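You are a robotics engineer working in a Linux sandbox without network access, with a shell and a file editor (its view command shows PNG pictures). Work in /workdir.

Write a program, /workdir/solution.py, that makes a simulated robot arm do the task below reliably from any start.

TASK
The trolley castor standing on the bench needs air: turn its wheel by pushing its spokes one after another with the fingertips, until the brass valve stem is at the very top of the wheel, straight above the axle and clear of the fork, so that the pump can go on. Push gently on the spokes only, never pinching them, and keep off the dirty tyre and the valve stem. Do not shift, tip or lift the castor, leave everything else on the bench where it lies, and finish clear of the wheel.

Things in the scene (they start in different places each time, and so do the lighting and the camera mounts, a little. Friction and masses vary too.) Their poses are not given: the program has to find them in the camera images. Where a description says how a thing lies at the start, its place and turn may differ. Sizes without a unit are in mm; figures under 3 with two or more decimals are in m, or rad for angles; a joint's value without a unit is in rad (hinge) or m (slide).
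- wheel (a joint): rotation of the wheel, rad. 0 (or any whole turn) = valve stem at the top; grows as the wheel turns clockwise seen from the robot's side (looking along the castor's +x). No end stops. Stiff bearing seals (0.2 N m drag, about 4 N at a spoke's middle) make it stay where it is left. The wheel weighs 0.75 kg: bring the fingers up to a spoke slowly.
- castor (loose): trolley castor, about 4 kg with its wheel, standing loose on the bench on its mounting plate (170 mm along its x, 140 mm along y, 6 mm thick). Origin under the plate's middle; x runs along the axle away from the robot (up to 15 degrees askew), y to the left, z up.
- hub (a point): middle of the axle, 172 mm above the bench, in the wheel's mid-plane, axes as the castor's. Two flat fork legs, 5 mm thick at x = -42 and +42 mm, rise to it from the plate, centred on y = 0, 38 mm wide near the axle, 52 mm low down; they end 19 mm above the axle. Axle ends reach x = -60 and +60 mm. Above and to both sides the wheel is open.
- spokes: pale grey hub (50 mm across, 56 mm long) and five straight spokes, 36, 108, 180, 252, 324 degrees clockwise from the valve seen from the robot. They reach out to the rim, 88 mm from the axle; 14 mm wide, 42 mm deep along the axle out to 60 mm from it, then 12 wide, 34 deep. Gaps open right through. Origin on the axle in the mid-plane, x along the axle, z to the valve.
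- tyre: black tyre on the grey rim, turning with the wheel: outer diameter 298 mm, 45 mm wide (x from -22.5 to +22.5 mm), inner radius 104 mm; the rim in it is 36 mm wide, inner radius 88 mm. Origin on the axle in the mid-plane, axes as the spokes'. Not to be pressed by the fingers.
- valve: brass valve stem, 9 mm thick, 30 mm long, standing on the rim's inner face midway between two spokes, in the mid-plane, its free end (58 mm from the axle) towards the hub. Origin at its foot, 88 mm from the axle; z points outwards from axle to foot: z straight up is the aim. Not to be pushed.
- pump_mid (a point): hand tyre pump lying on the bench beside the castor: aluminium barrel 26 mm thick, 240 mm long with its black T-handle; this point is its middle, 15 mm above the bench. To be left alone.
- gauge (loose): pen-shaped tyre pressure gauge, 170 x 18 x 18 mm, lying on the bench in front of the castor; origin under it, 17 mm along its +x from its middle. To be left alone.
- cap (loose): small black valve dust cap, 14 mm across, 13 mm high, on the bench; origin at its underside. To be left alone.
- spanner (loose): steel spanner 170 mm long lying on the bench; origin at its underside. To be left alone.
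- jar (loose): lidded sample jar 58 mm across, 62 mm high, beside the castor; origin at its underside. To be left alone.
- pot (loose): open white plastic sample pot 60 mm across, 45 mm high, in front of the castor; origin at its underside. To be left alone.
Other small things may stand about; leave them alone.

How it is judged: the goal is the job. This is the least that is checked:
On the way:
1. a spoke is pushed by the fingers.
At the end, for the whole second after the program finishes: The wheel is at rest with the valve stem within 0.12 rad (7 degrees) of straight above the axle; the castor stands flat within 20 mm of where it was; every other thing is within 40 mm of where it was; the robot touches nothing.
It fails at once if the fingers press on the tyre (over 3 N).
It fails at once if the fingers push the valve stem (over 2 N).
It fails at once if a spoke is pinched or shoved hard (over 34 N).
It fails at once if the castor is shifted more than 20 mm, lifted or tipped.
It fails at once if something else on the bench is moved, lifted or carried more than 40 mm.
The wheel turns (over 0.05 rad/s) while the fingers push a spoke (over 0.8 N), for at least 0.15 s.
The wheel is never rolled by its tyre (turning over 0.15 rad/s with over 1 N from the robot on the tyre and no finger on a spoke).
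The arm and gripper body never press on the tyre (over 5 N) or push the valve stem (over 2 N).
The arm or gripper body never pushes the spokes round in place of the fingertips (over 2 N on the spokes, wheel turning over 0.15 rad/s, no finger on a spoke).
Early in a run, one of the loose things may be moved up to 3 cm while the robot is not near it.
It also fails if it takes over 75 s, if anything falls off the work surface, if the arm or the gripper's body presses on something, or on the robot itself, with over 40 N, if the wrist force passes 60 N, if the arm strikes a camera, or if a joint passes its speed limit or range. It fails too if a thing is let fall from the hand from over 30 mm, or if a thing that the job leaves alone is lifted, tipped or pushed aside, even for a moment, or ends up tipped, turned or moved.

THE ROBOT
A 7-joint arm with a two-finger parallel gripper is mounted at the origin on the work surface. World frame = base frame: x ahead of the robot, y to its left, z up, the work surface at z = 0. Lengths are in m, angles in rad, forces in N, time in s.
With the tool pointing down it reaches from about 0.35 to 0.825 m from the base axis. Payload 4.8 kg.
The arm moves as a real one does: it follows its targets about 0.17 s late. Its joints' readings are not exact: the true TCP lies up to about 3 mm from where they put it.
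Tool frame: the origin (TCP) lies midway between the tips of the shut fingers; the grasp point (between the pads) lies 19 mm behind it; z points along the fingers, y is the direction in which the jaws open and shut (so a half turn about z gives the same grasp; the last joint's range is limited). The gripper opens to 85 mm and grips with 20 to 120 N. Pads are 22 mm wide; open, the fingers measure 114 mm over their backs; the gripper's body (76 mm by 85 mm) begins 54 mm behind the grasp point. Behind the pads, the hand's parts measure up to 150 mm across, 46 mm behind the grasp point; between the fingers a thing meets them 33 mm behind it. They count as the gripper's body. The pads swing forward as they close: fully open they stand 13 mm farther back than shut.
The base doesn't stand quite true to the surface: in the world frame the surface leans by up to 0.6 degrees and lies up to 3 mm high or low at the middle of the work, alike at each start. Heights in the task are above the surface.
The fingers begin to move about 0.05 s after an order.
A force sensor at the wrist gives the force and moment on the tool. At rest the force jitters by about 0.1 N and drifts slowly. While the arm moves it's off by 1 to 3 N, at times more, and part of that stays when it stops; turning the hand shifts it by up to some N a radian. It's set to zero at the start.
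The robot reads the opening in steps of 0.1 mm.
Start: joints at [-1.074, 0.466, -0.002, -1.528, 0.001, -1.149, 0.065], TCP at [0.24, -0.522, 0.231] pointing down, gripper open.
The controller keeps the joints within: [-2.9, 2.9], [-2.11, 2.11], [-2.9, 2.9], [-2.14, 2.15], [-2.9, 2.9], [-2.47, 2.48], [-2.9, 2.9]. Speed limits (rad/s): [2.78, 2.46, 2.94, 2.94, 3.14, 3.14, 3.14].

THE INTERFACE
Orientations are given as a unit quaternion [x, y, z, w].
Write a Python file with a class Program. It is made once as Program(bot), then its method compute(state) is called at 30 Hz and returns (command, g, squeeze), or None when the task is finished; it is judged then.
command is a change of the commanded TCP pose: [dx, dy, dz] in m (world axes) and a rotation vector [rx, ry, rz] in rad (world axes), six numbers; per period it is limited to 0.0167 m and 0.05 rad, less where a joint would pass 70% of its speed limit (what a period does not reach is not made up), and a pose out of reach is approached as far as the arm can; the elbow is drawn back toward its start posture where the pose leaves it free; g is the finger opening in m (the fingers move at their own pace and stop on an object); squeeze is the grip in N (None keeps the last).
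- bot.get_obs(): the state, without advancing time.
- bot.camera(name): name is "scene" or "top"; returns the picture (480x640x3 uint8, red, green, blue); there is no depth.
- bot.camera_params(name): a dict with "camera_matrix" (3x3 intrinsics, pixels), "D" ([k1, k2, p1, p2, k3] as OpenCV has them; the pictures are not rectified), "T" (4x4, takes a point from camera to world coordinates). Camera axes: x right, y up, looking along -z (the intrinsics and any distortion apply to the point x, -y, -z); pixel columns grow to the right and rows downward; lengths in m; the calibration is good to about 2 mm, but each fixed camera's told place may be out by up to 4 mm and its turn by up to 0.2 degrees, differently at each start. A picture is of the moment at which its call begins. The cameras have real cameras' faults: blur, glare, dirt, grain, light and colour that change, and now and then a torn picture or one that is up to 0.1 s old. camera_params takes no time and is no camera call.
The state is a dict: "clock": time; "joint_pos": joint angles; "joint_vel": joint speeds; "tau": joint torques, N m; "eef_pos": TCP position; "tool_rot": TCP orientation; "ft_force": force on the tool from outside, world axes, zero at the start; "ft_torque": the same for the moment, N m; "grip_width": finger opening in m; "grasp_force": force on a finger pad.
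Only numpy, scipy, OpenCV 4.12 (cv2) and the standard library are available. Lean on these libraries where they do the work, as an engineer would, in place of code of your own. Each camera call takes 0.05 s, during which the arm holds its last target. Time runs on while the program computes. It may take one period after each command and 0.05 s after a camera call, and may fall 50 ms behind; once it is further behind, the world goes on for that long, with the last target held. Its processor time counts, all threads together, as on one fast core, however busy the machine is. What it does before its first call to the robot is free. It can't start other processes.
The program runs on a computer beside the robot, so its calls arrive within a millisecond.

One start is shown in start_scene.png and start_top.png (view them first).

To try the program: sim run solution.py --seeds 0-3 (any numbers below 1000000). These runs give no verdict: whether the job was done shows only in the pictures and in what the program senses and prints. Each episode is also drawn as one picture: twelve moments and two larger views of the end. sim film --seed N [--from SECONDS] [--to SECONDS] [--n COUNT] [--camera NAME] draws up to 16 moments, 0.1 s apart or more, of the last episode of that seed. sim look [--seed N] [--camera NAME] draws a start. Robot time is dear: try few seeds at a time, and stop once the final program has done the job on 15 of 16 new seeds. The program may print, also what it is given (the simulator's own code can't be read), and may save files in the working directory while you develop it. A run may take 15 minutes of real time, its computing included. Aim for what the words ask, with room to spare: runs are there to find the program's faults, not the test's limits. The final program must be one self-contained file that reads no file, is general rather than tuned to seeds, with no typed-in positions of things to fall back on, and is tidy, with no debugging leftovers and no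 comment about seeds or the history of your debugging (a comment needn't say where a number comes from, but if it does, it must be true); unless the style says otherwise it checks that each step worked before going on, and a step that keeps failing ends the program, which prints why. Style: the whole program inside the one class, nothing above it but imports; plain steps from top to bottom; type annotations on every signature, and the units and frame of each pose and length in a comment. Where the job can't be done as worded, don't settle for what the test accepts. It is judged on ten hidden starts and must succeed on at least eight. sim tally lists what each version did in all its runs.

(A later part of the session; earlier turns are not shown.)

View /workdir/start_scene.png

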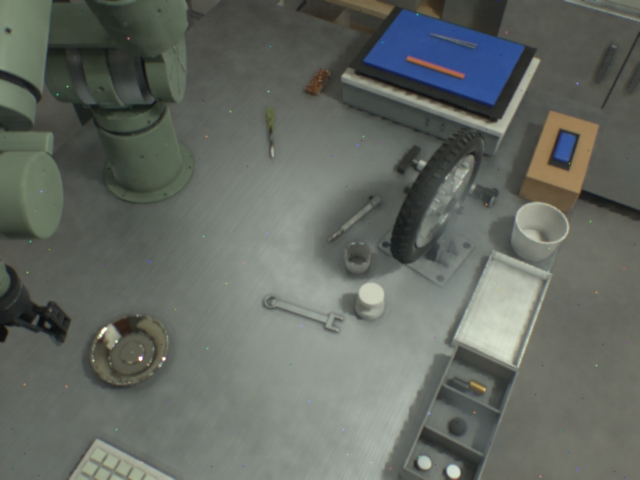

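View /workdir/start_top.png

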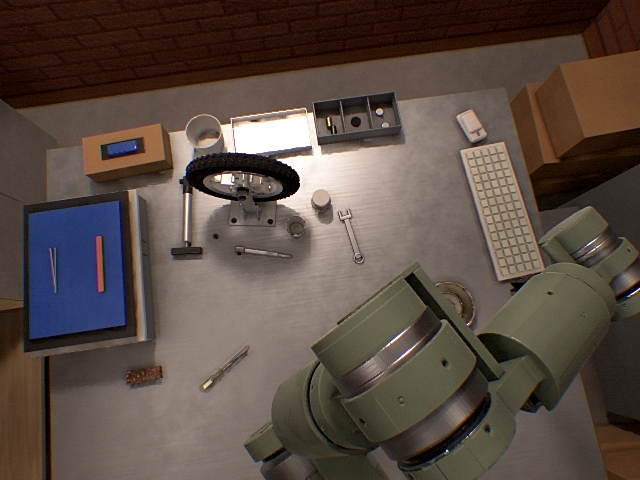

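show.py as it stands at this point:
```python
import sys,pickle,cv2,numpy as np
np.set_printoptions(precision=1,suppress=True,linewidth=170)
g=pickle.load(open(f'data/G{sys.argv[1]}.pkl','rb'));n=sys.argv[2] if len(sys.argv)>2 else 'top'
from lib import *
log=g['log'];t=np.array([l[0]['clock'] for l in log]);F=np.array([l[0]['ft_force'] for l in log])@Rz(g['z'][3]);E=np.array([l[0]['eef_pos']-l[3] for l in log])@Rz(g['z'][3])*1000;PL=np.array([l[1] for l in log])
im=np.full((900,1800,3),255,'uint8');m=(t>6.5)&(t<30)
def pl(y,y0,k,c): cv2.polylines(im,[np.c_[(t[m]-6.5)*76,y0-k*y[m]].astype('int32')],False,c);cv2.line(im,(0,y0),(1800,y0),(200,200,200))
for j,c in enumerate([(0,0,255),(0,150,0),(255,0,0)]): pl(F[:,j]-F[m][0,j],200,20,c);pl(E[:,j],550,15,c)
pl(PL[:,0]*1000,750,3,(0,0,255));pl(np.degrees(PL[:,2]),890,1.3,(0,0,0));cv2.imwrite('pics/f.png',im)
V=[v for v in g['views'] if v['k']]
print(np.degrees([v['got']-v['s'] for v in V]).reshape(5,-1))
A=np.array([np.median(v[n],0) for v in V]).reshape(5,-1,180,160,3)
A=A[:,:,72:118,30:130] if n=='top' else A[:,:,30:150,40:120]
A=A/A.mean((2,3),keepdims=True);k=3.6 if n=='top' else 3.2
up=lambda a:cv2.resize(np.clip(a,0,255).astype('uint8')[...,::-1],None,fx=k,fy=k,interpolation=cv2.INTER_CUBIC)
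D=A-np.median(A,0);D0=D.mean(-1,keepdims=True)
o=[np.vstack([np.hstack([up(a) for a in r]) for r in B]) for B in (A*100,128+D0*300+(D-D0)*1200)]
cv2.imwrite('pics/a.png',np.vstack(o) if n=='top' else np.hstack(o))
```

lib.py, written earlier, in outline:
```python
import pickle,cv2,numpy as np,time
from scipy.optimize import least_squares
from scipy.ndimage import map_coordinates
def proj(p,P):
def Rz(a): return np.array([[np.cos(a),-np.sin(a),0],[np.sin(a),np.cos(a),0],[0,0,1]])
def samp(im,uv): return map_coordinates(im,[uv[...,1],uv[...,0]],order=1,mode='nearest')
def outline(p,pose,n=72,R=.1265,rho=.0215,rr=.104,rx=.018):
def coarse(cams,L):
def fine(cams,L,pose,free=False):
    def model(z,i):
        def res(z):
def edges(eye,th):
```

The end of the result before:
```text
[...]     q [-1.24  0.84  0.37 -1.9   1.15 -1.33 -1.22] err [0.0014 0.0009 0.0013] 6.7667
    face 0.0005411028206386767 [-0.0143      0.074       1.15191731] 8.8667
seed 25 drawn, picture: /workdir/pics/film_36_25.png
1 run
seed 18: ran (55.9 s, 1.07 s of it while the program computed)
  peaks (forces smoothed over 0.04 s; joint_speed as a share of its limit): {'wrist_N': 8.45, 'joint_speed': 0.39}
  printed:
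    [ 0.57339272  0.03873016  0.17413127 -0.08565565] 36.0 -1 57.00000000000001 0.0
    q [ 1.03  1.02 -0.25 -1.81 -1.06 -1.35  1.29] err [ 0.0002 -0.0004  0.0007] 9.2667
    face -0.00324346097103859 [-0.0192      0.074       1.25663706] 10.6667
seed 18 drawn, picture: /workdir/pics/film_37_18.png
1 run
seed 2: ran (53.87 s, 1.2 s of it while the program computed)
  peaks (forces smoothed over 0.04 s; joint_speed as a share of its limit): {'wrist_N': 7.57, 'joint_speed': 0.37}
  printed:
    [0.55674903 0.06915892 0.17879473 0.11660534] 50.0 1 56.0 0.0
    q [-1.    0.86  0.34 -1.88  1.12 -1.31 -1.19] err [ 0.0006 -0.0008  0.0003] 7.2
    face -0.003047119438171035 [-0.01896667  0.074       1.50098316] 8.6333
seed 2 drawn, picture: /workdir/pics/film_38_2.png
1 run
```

```bash
cd /workdir; for s in 25 18 2; do python3 show.py $s; cp pics/a.png pics/a$s.png; cp pics/f.png pics/f$s.png; done
```

View /workdir/pics/a25.png

View /workdir/pics/a18.png

View /workdir/pics/a2.png

View /workdir/pics/film_37_18.png

```text
[[-0.   0.3  0.1  0.4  0.4]
 [-0.2  0.4 -0.1  0.4  0.4]
 [-0.2  0.4 -0.1  0.4  0.5]
 [-0.2  0.4 -0.1  0.4  0.4]
 [-0.2  0.4 -0.1  0.4  0.4]]
[[-0.2 -0.6 -1.   0.3 -1.8]
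 [-0.6 -0.4 -0.6 -0.7  0.2]
 [-0.8 -0.3 -0.3  0.2 -0.4]
 [-0.9 -0.  -0.3  0.3 -0.3]
 [-0.9  0.  -0.1 -0.4 -0.5]]
[[0.1 0.2 0.2 0.5 0.6]
 [0.2 0.3 0.1 0.5 0.7]
 [0.2 0.4 0.  0.5 0.6]
 [0.2 0.5 0.  0.5 0.6]
 [0.2 0.4 0.  0.5 0.6]]
```

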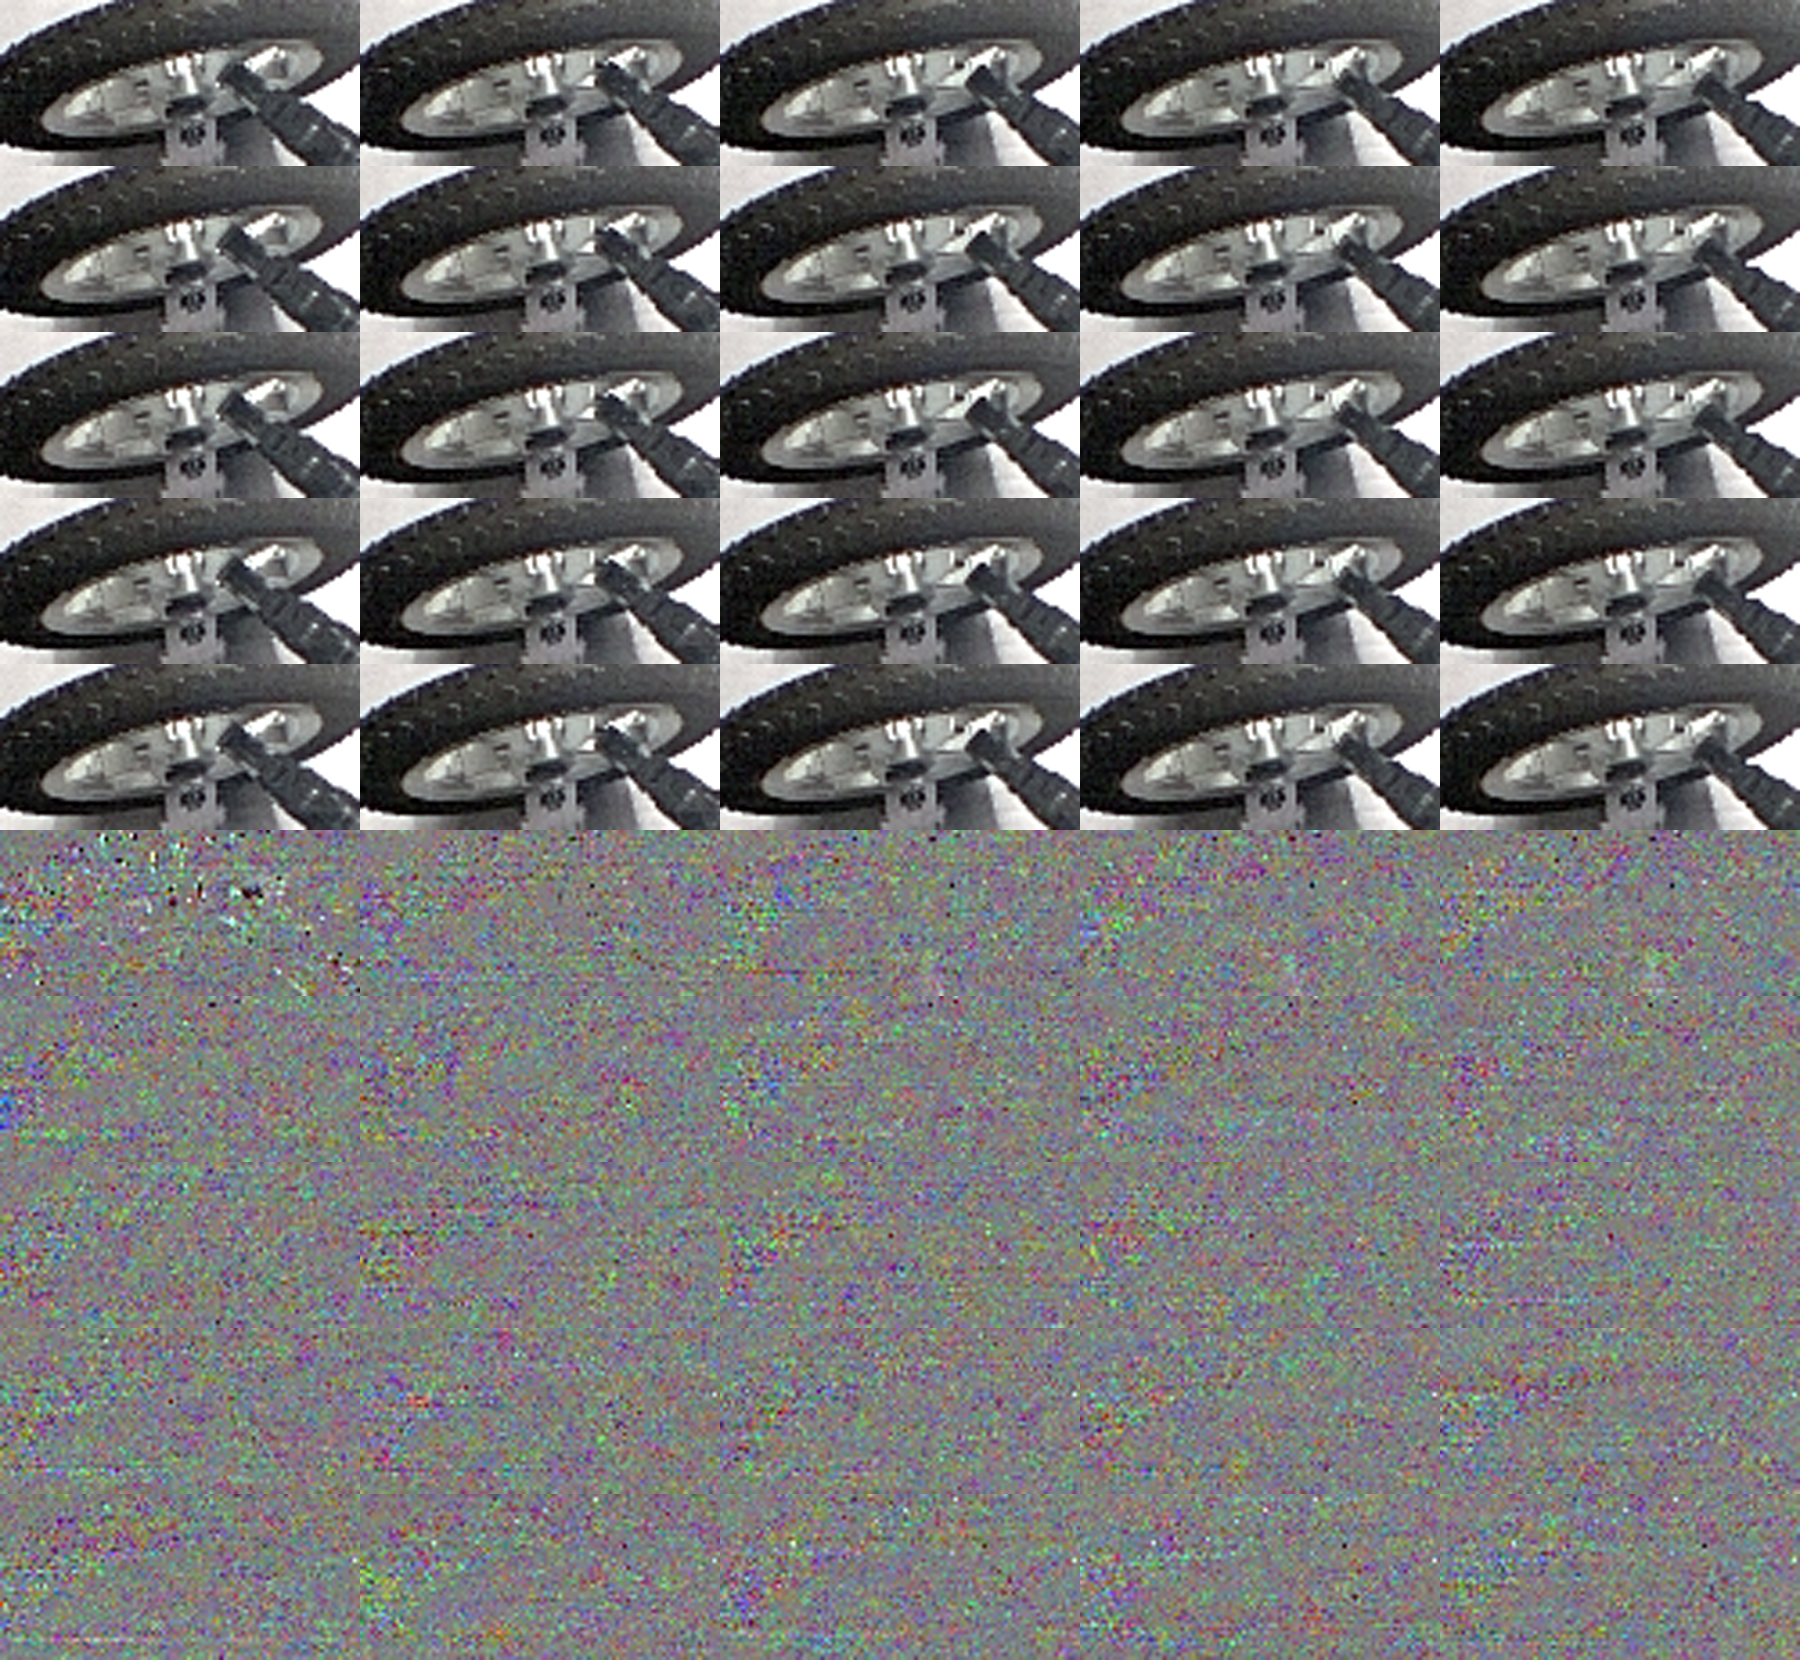

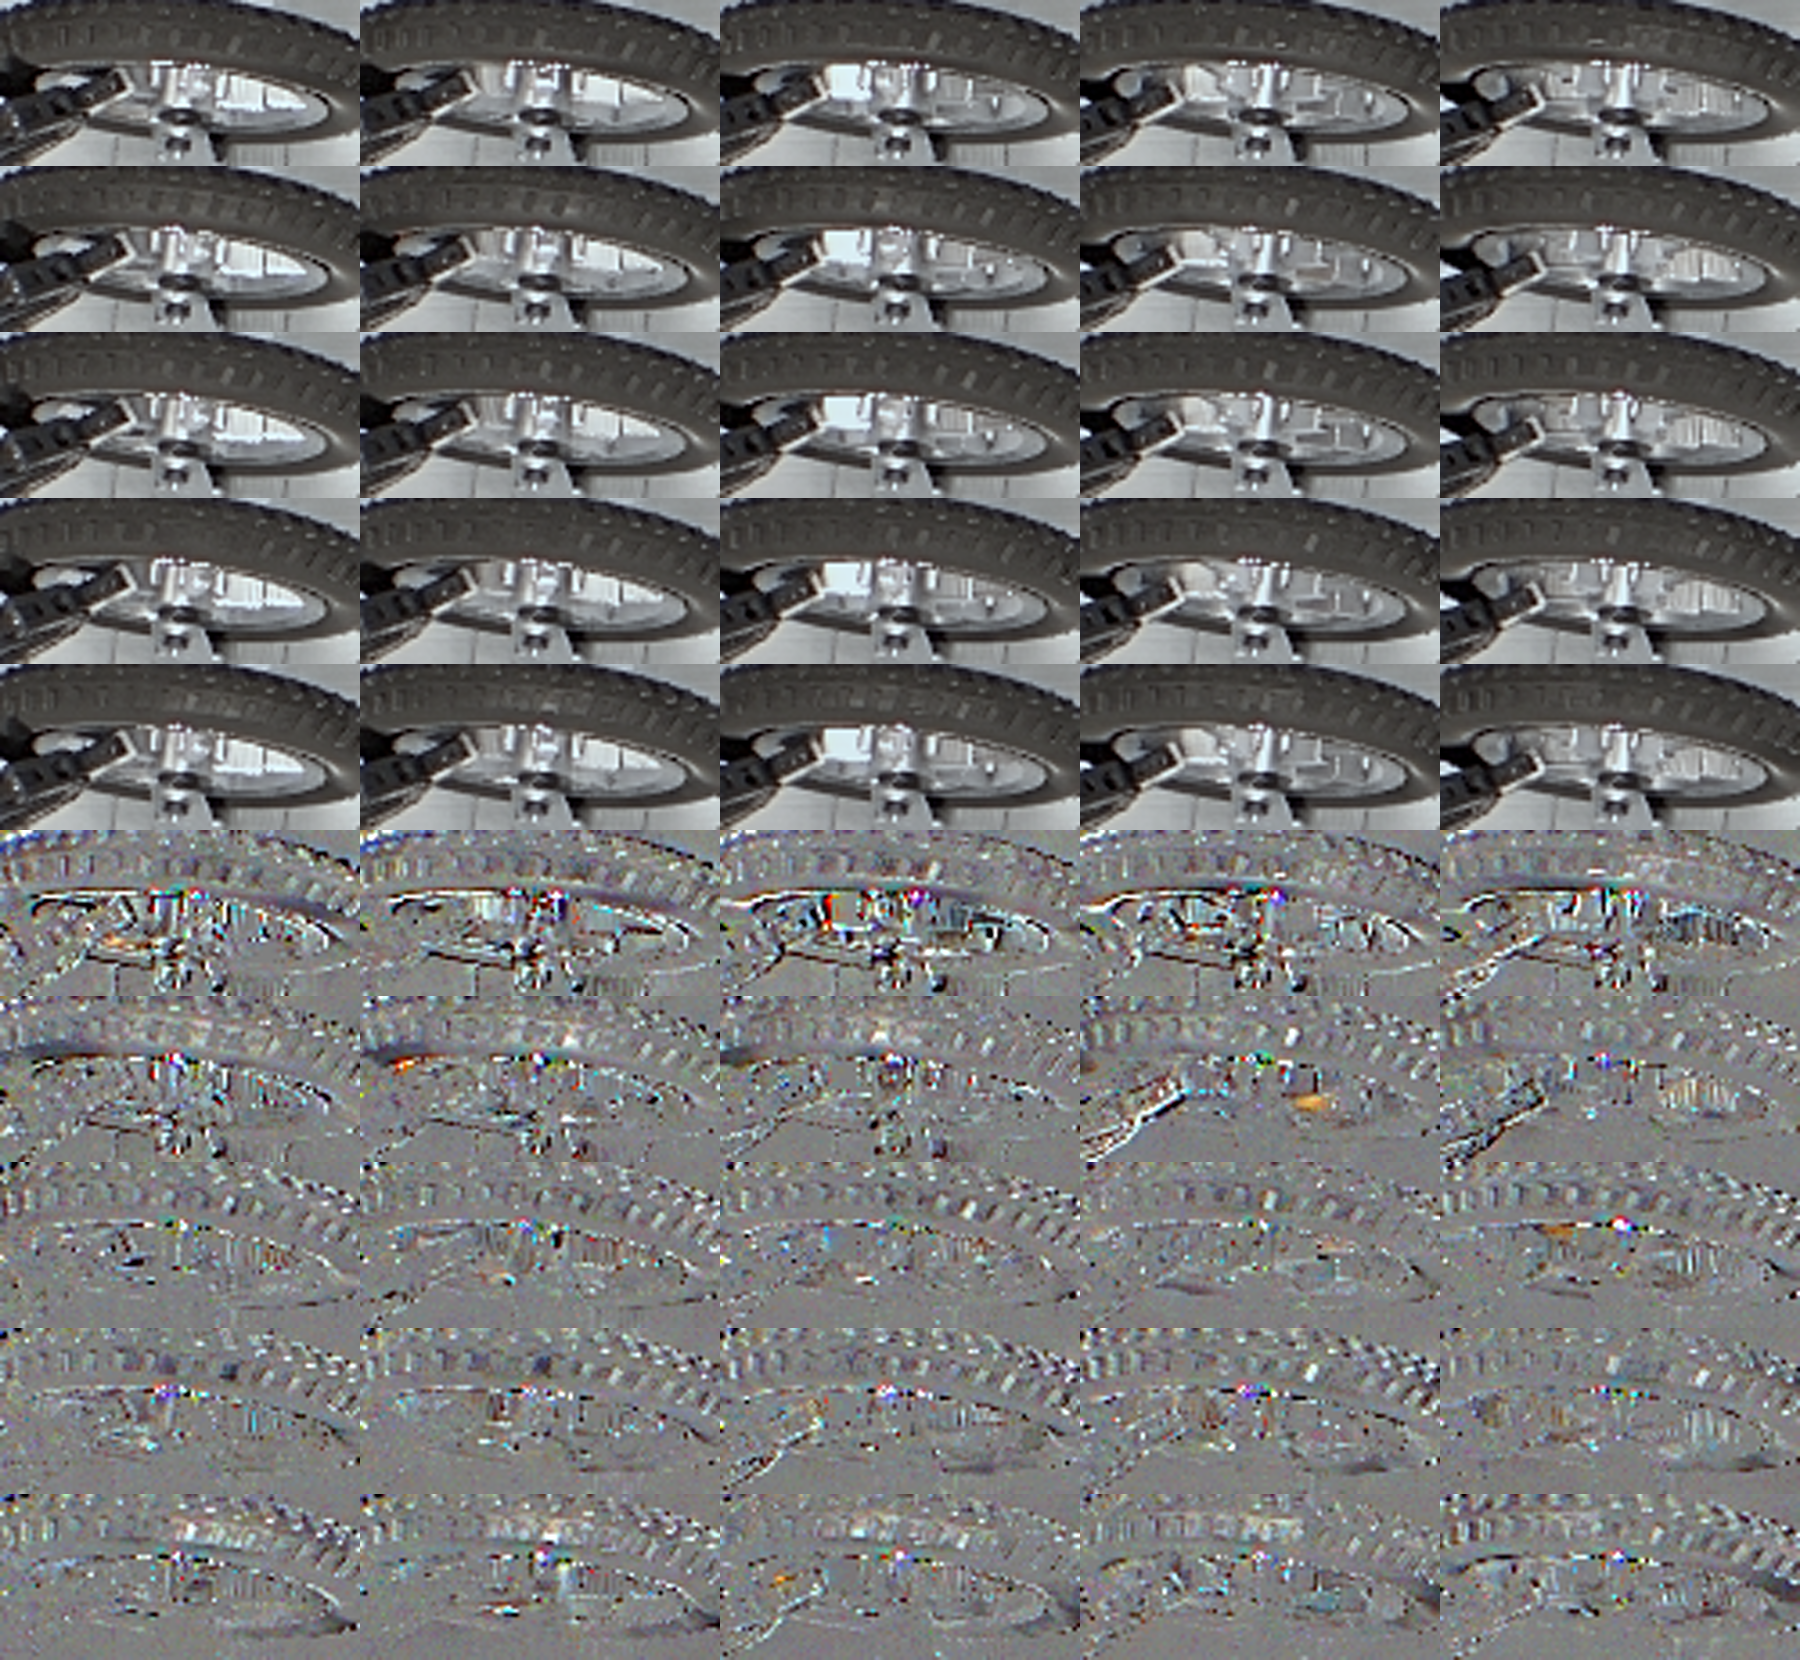

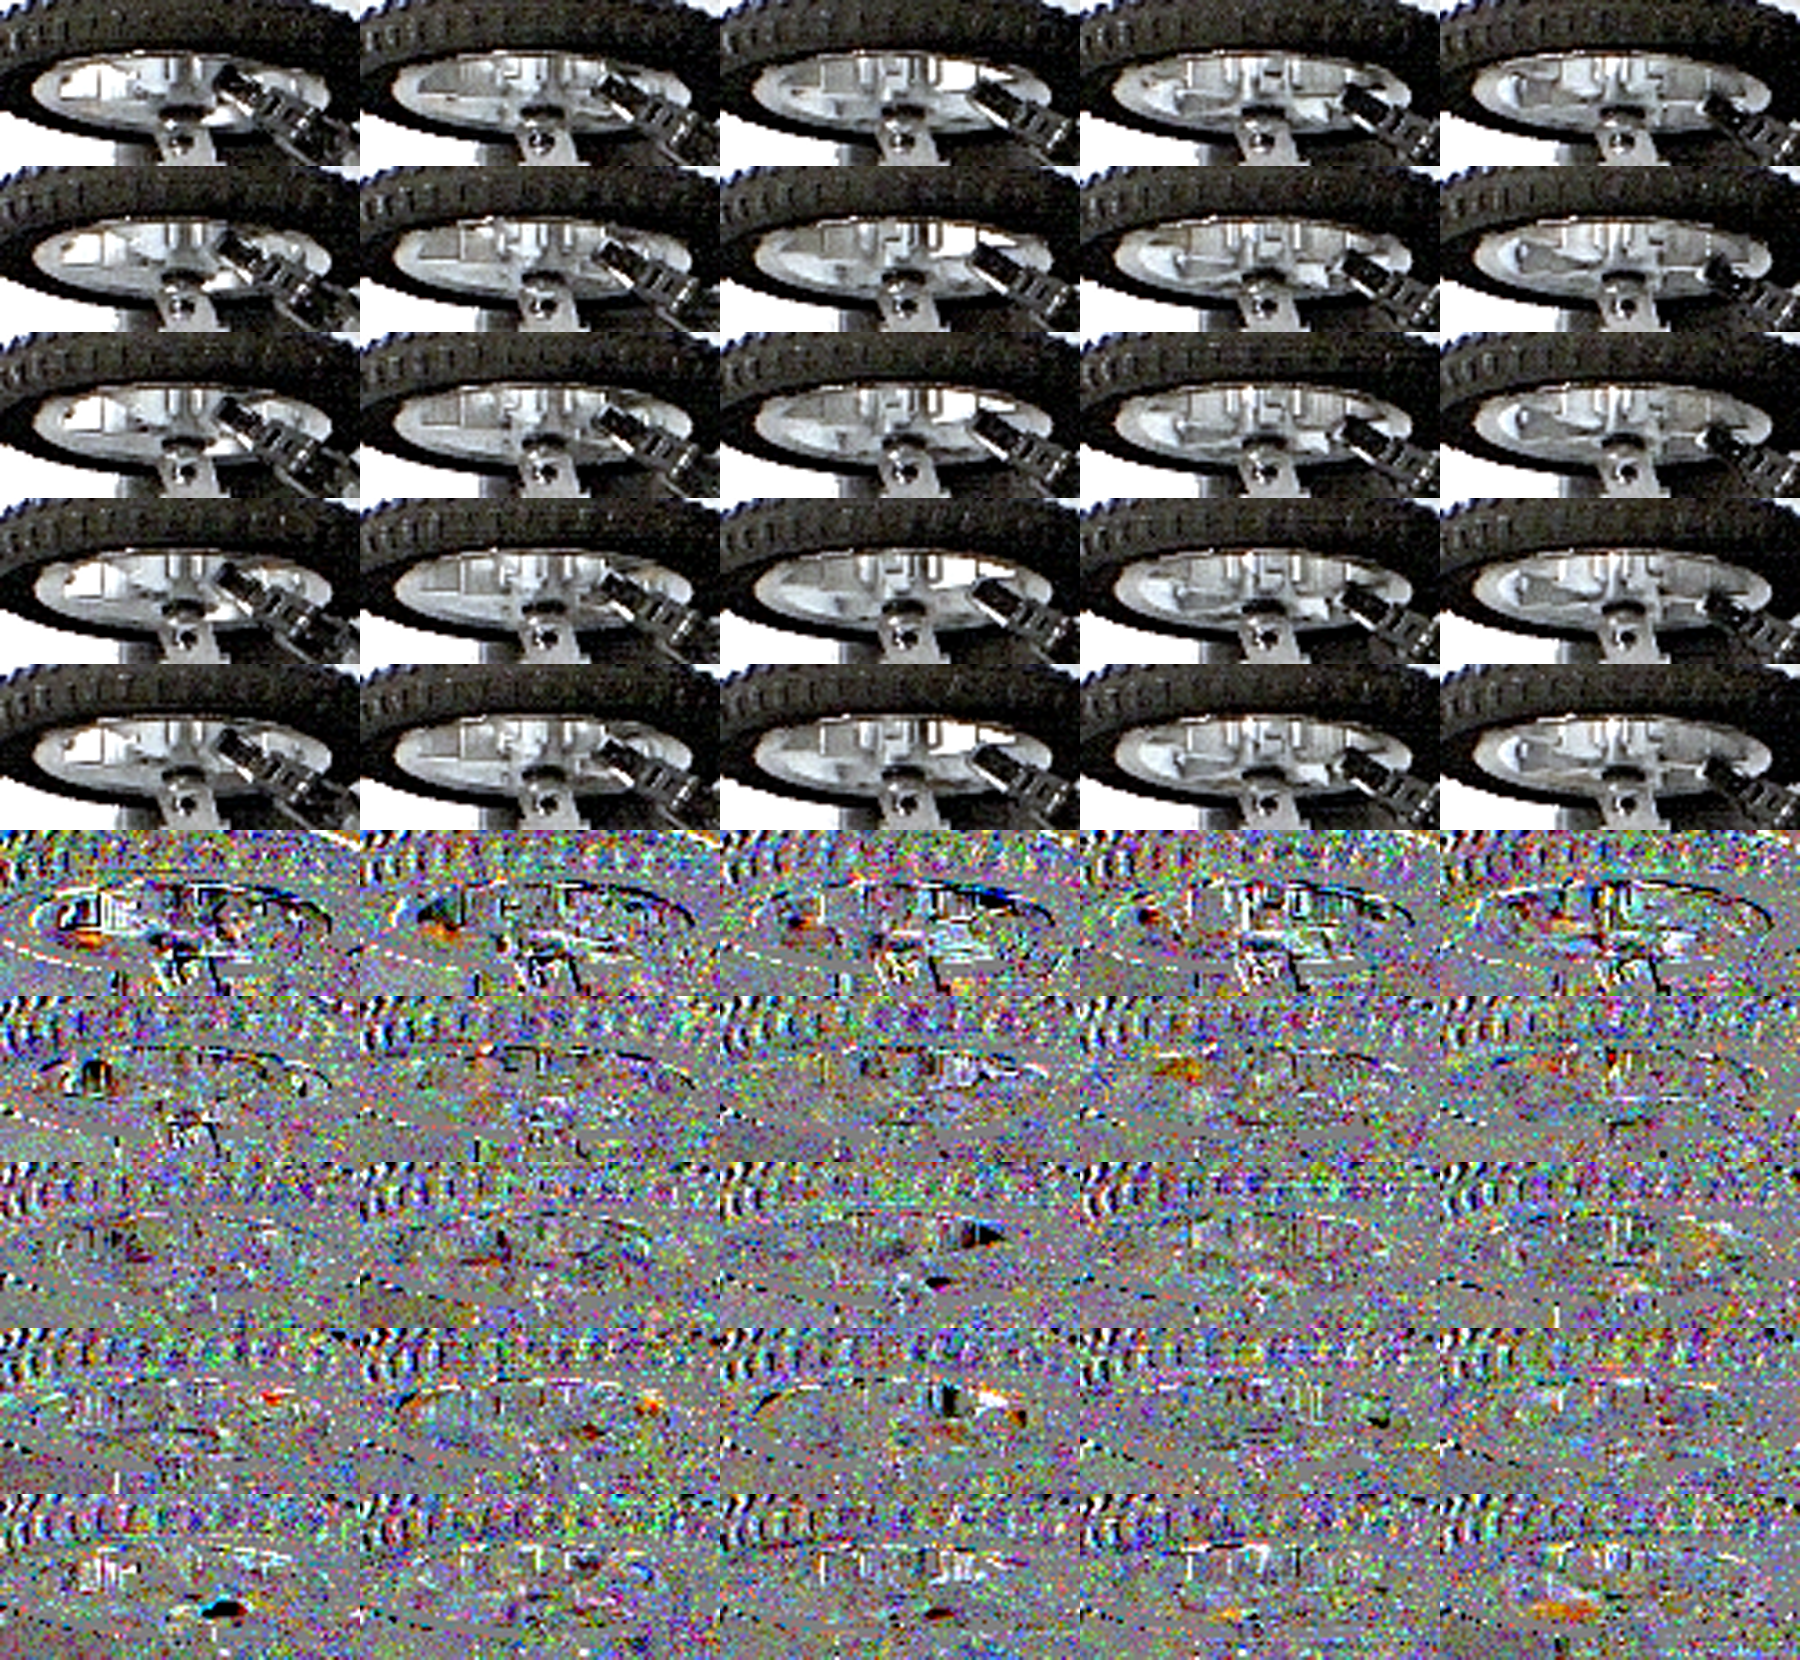

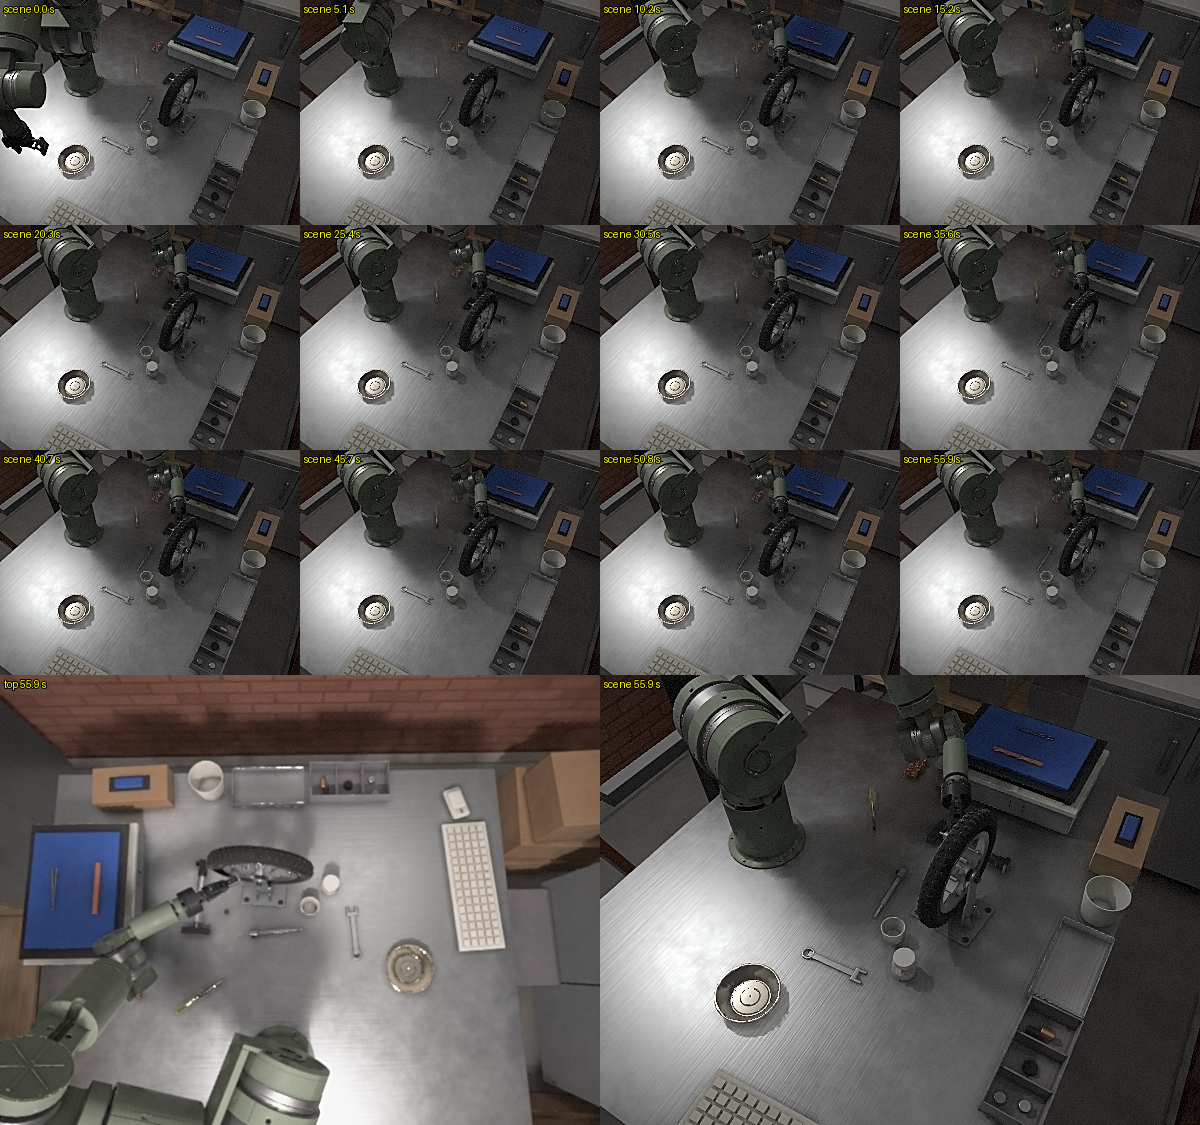

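View /workdir/pics/f25.png

View /workdir/pics/f2.png

```bash
cd /workdir; cat > sh.py <<'E'
import sys
from lib import *
np.set_printoptions(precision=1,suppress=True,linewidth=170)
for i in sys.argv[1:]:
    g=pickle.load(open(f'data/G{i}.pkl','rb'));cams=g['params'];z=g['z'];ths=np.radians(np.arange(0,72,1));print(i,np.degrees(g['th']))
    for v in g['views']:
        I={}
        for n in cams:
            c=proj(cams[n],z[:3]).astype(int);im=g['I'][n].astype('float32');im[c[1]-90:c[1]+90,c[0]-80:c[0]+80]=np.median(v[n],0);I[n]=im
        zz=fine(cams,{n:np.log(I[n].mean(2)+8) for n in I},z[:4])[0] if v['s']>1.8 else zz
        sc=score(cams['top'],zz,zz[4:6],I['top'],ths);e=(g['side']*ths[sc.argmax()]+np.pi/5-v['got']+np.pi/5)%(2*np.pi/5)-np.pi/5
        print('%5.1f'%np.degrees(e),end=' ')
        if v['s']>1.8: print(' shift',(zz[:3]-z[:3])@Rz(z[3])*1000,np.degrees(zz[3]-z[3]).round(1))
E
python3 sh.py 3 25 18 2
```

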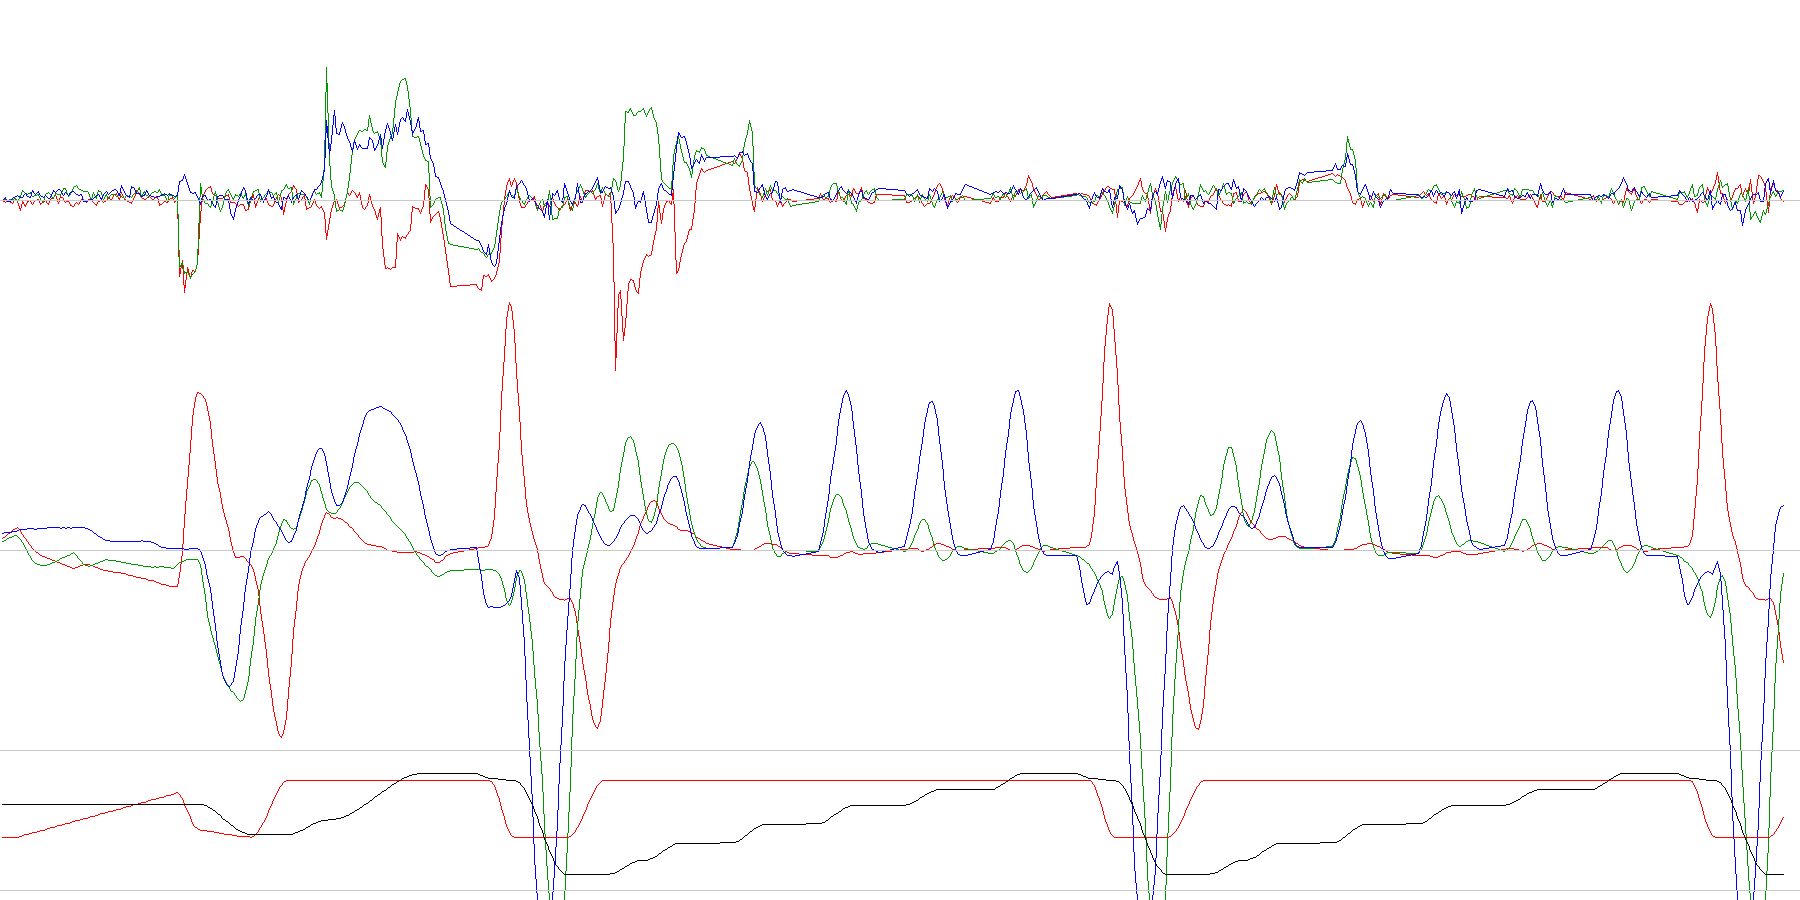

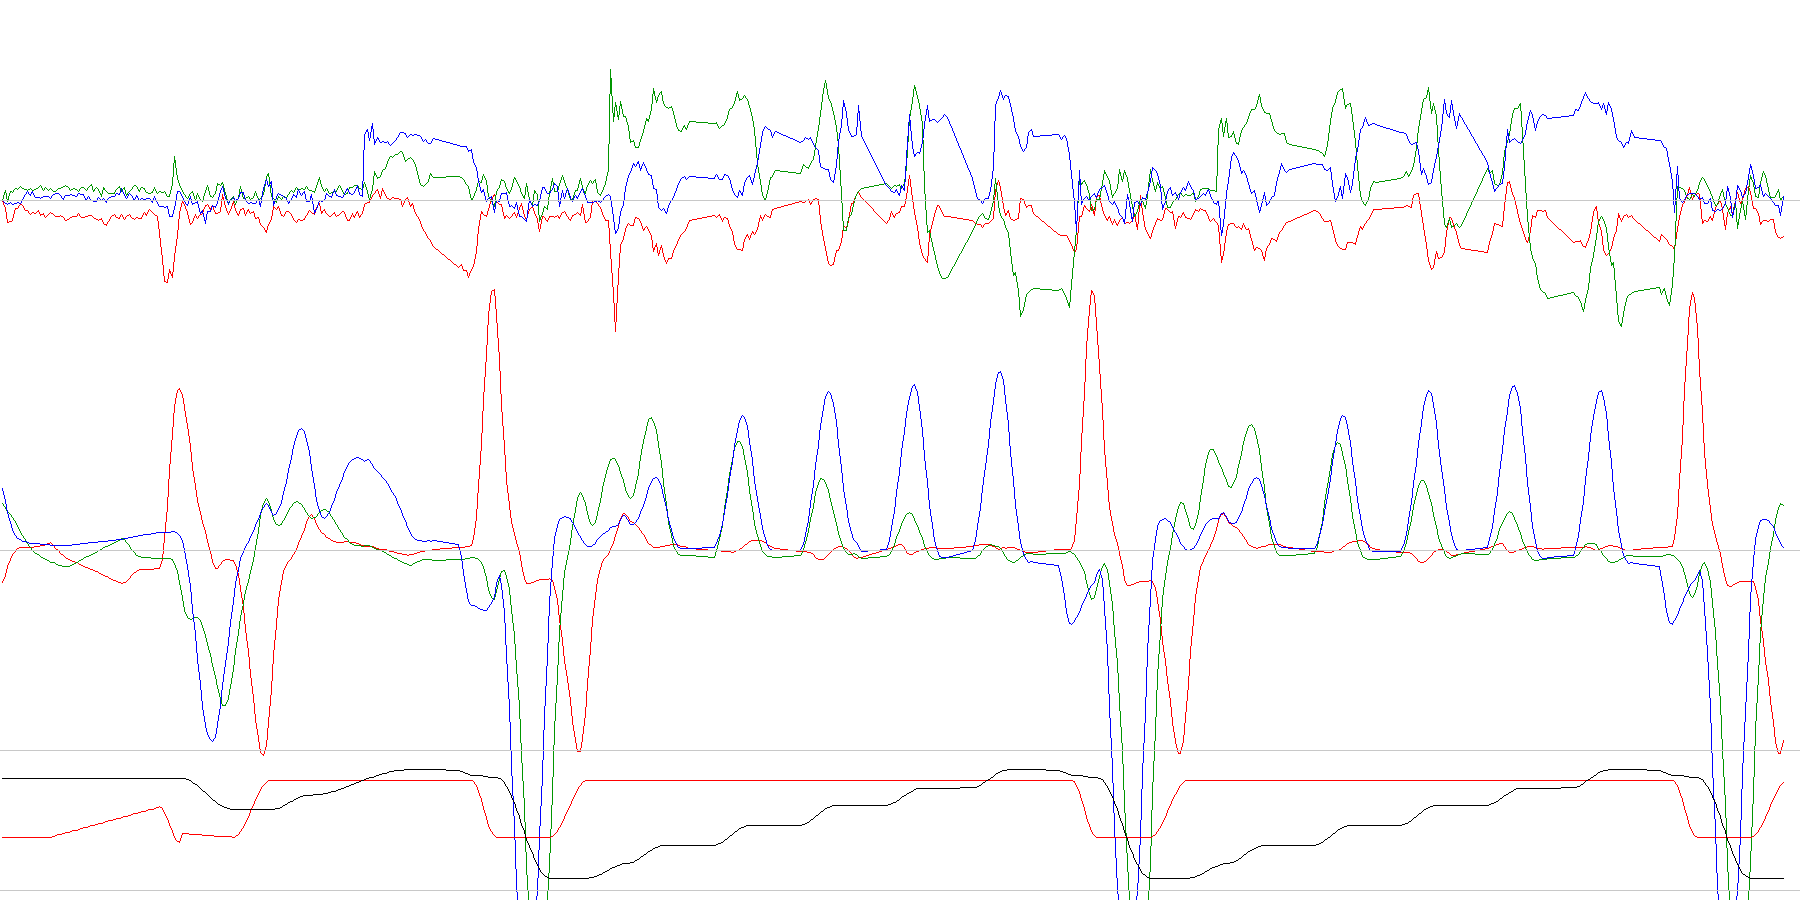

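```text
3 40.0
 -8.3  shift [-0.1  0.5 -0.2] 0.3
  1.5   0.3  -9.3 -13.2  -8.6  shift [ 0.   0.8 -0.5] 0.5
  1.1   1.1  -7.6 -12.1  -8.8  shift [-0.6  0.  -0.9] 0.7
  0.2  -1.0  -8.0 -10.3  -9.6  shift [-0.4 -0.4 -0.1] 0.7
  1.2  -2.9  -7.1 -10.5  -8.5  shift [-1.  -1.  -0.4] 0.8
  2.1  -0.9  -7.0  -9.5  -8.6  shift [-0.8  0.5 -0.7] 0.8
25 29.999999999999996
 -7.3  shift [-0.7  0.1  1. ] 0.3
 14.0   9.7 -28.1  27.6  12.6  shift [ 3.3 -5.1  1.9] 3.4
 18.2 -13.4 -30.9  27.6  12.6  shift [ 3.5 -5.2  2. ] 3.4
 18.2 -17.4 -29.9  21.6  13.5  shift [ 3.2 -5.   1.9] 3.4
 18.2 -21.4 -27.9  25.6  10.6  shift [ 3.5 -5.1  2.1] 3.4
 -2.8 -13.4 -25.9  25.6  13.6  shift [ 3.4 -4.9  1.7] 3.4
18 36.0
 -1.5  shift [ 0.7  2.5 -1.1] -0.1
 -0.8   1.6  -5.0   3.7  -1.2  shift [ 1.   1.8 -2.2] -0.3
  3.6   0.4  -7.4  -1.3   1.8  shift [ 1.5  3.2 -2.2] -0.9
  5.8   0.3  -6.7   2.8   3.4  shift [ 1.5  2.4 -1.8] -0.9
  5.9   0.0  -6.7   2.7   3.3  shift [ 0.5  2.8 -1.1] -0.9
  5.9  -0.0  -6.9  -0.6   3.5  shift [ 0.7  2.  -2.1] -0.8
2 50.0
-11.2  shift [-2.7 -1.5  1. ] 0.1
 -6.1 -14.2  -2.2  -9.5 -12.6  shift [-0.9 -3.8  1.6] 1.8
 -9.2  -5.3  -7.1 -10.5 -13.7  shift [-1.4 -4.8  1.4] 2.3
 -8.2  -6.4  -8.0 -16.5 -12.6  shift [-1.4 -5.6  2.3] 2.5
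 -6.2  -5.5  -7.0 -10.5 -12.6  shift [-1.2 -4.3  1.6] 2.5
 -5.2  -5.4  -7.0 -12.5 -12.6  shift [-1.5 -4.6  1.5] 2.5
```

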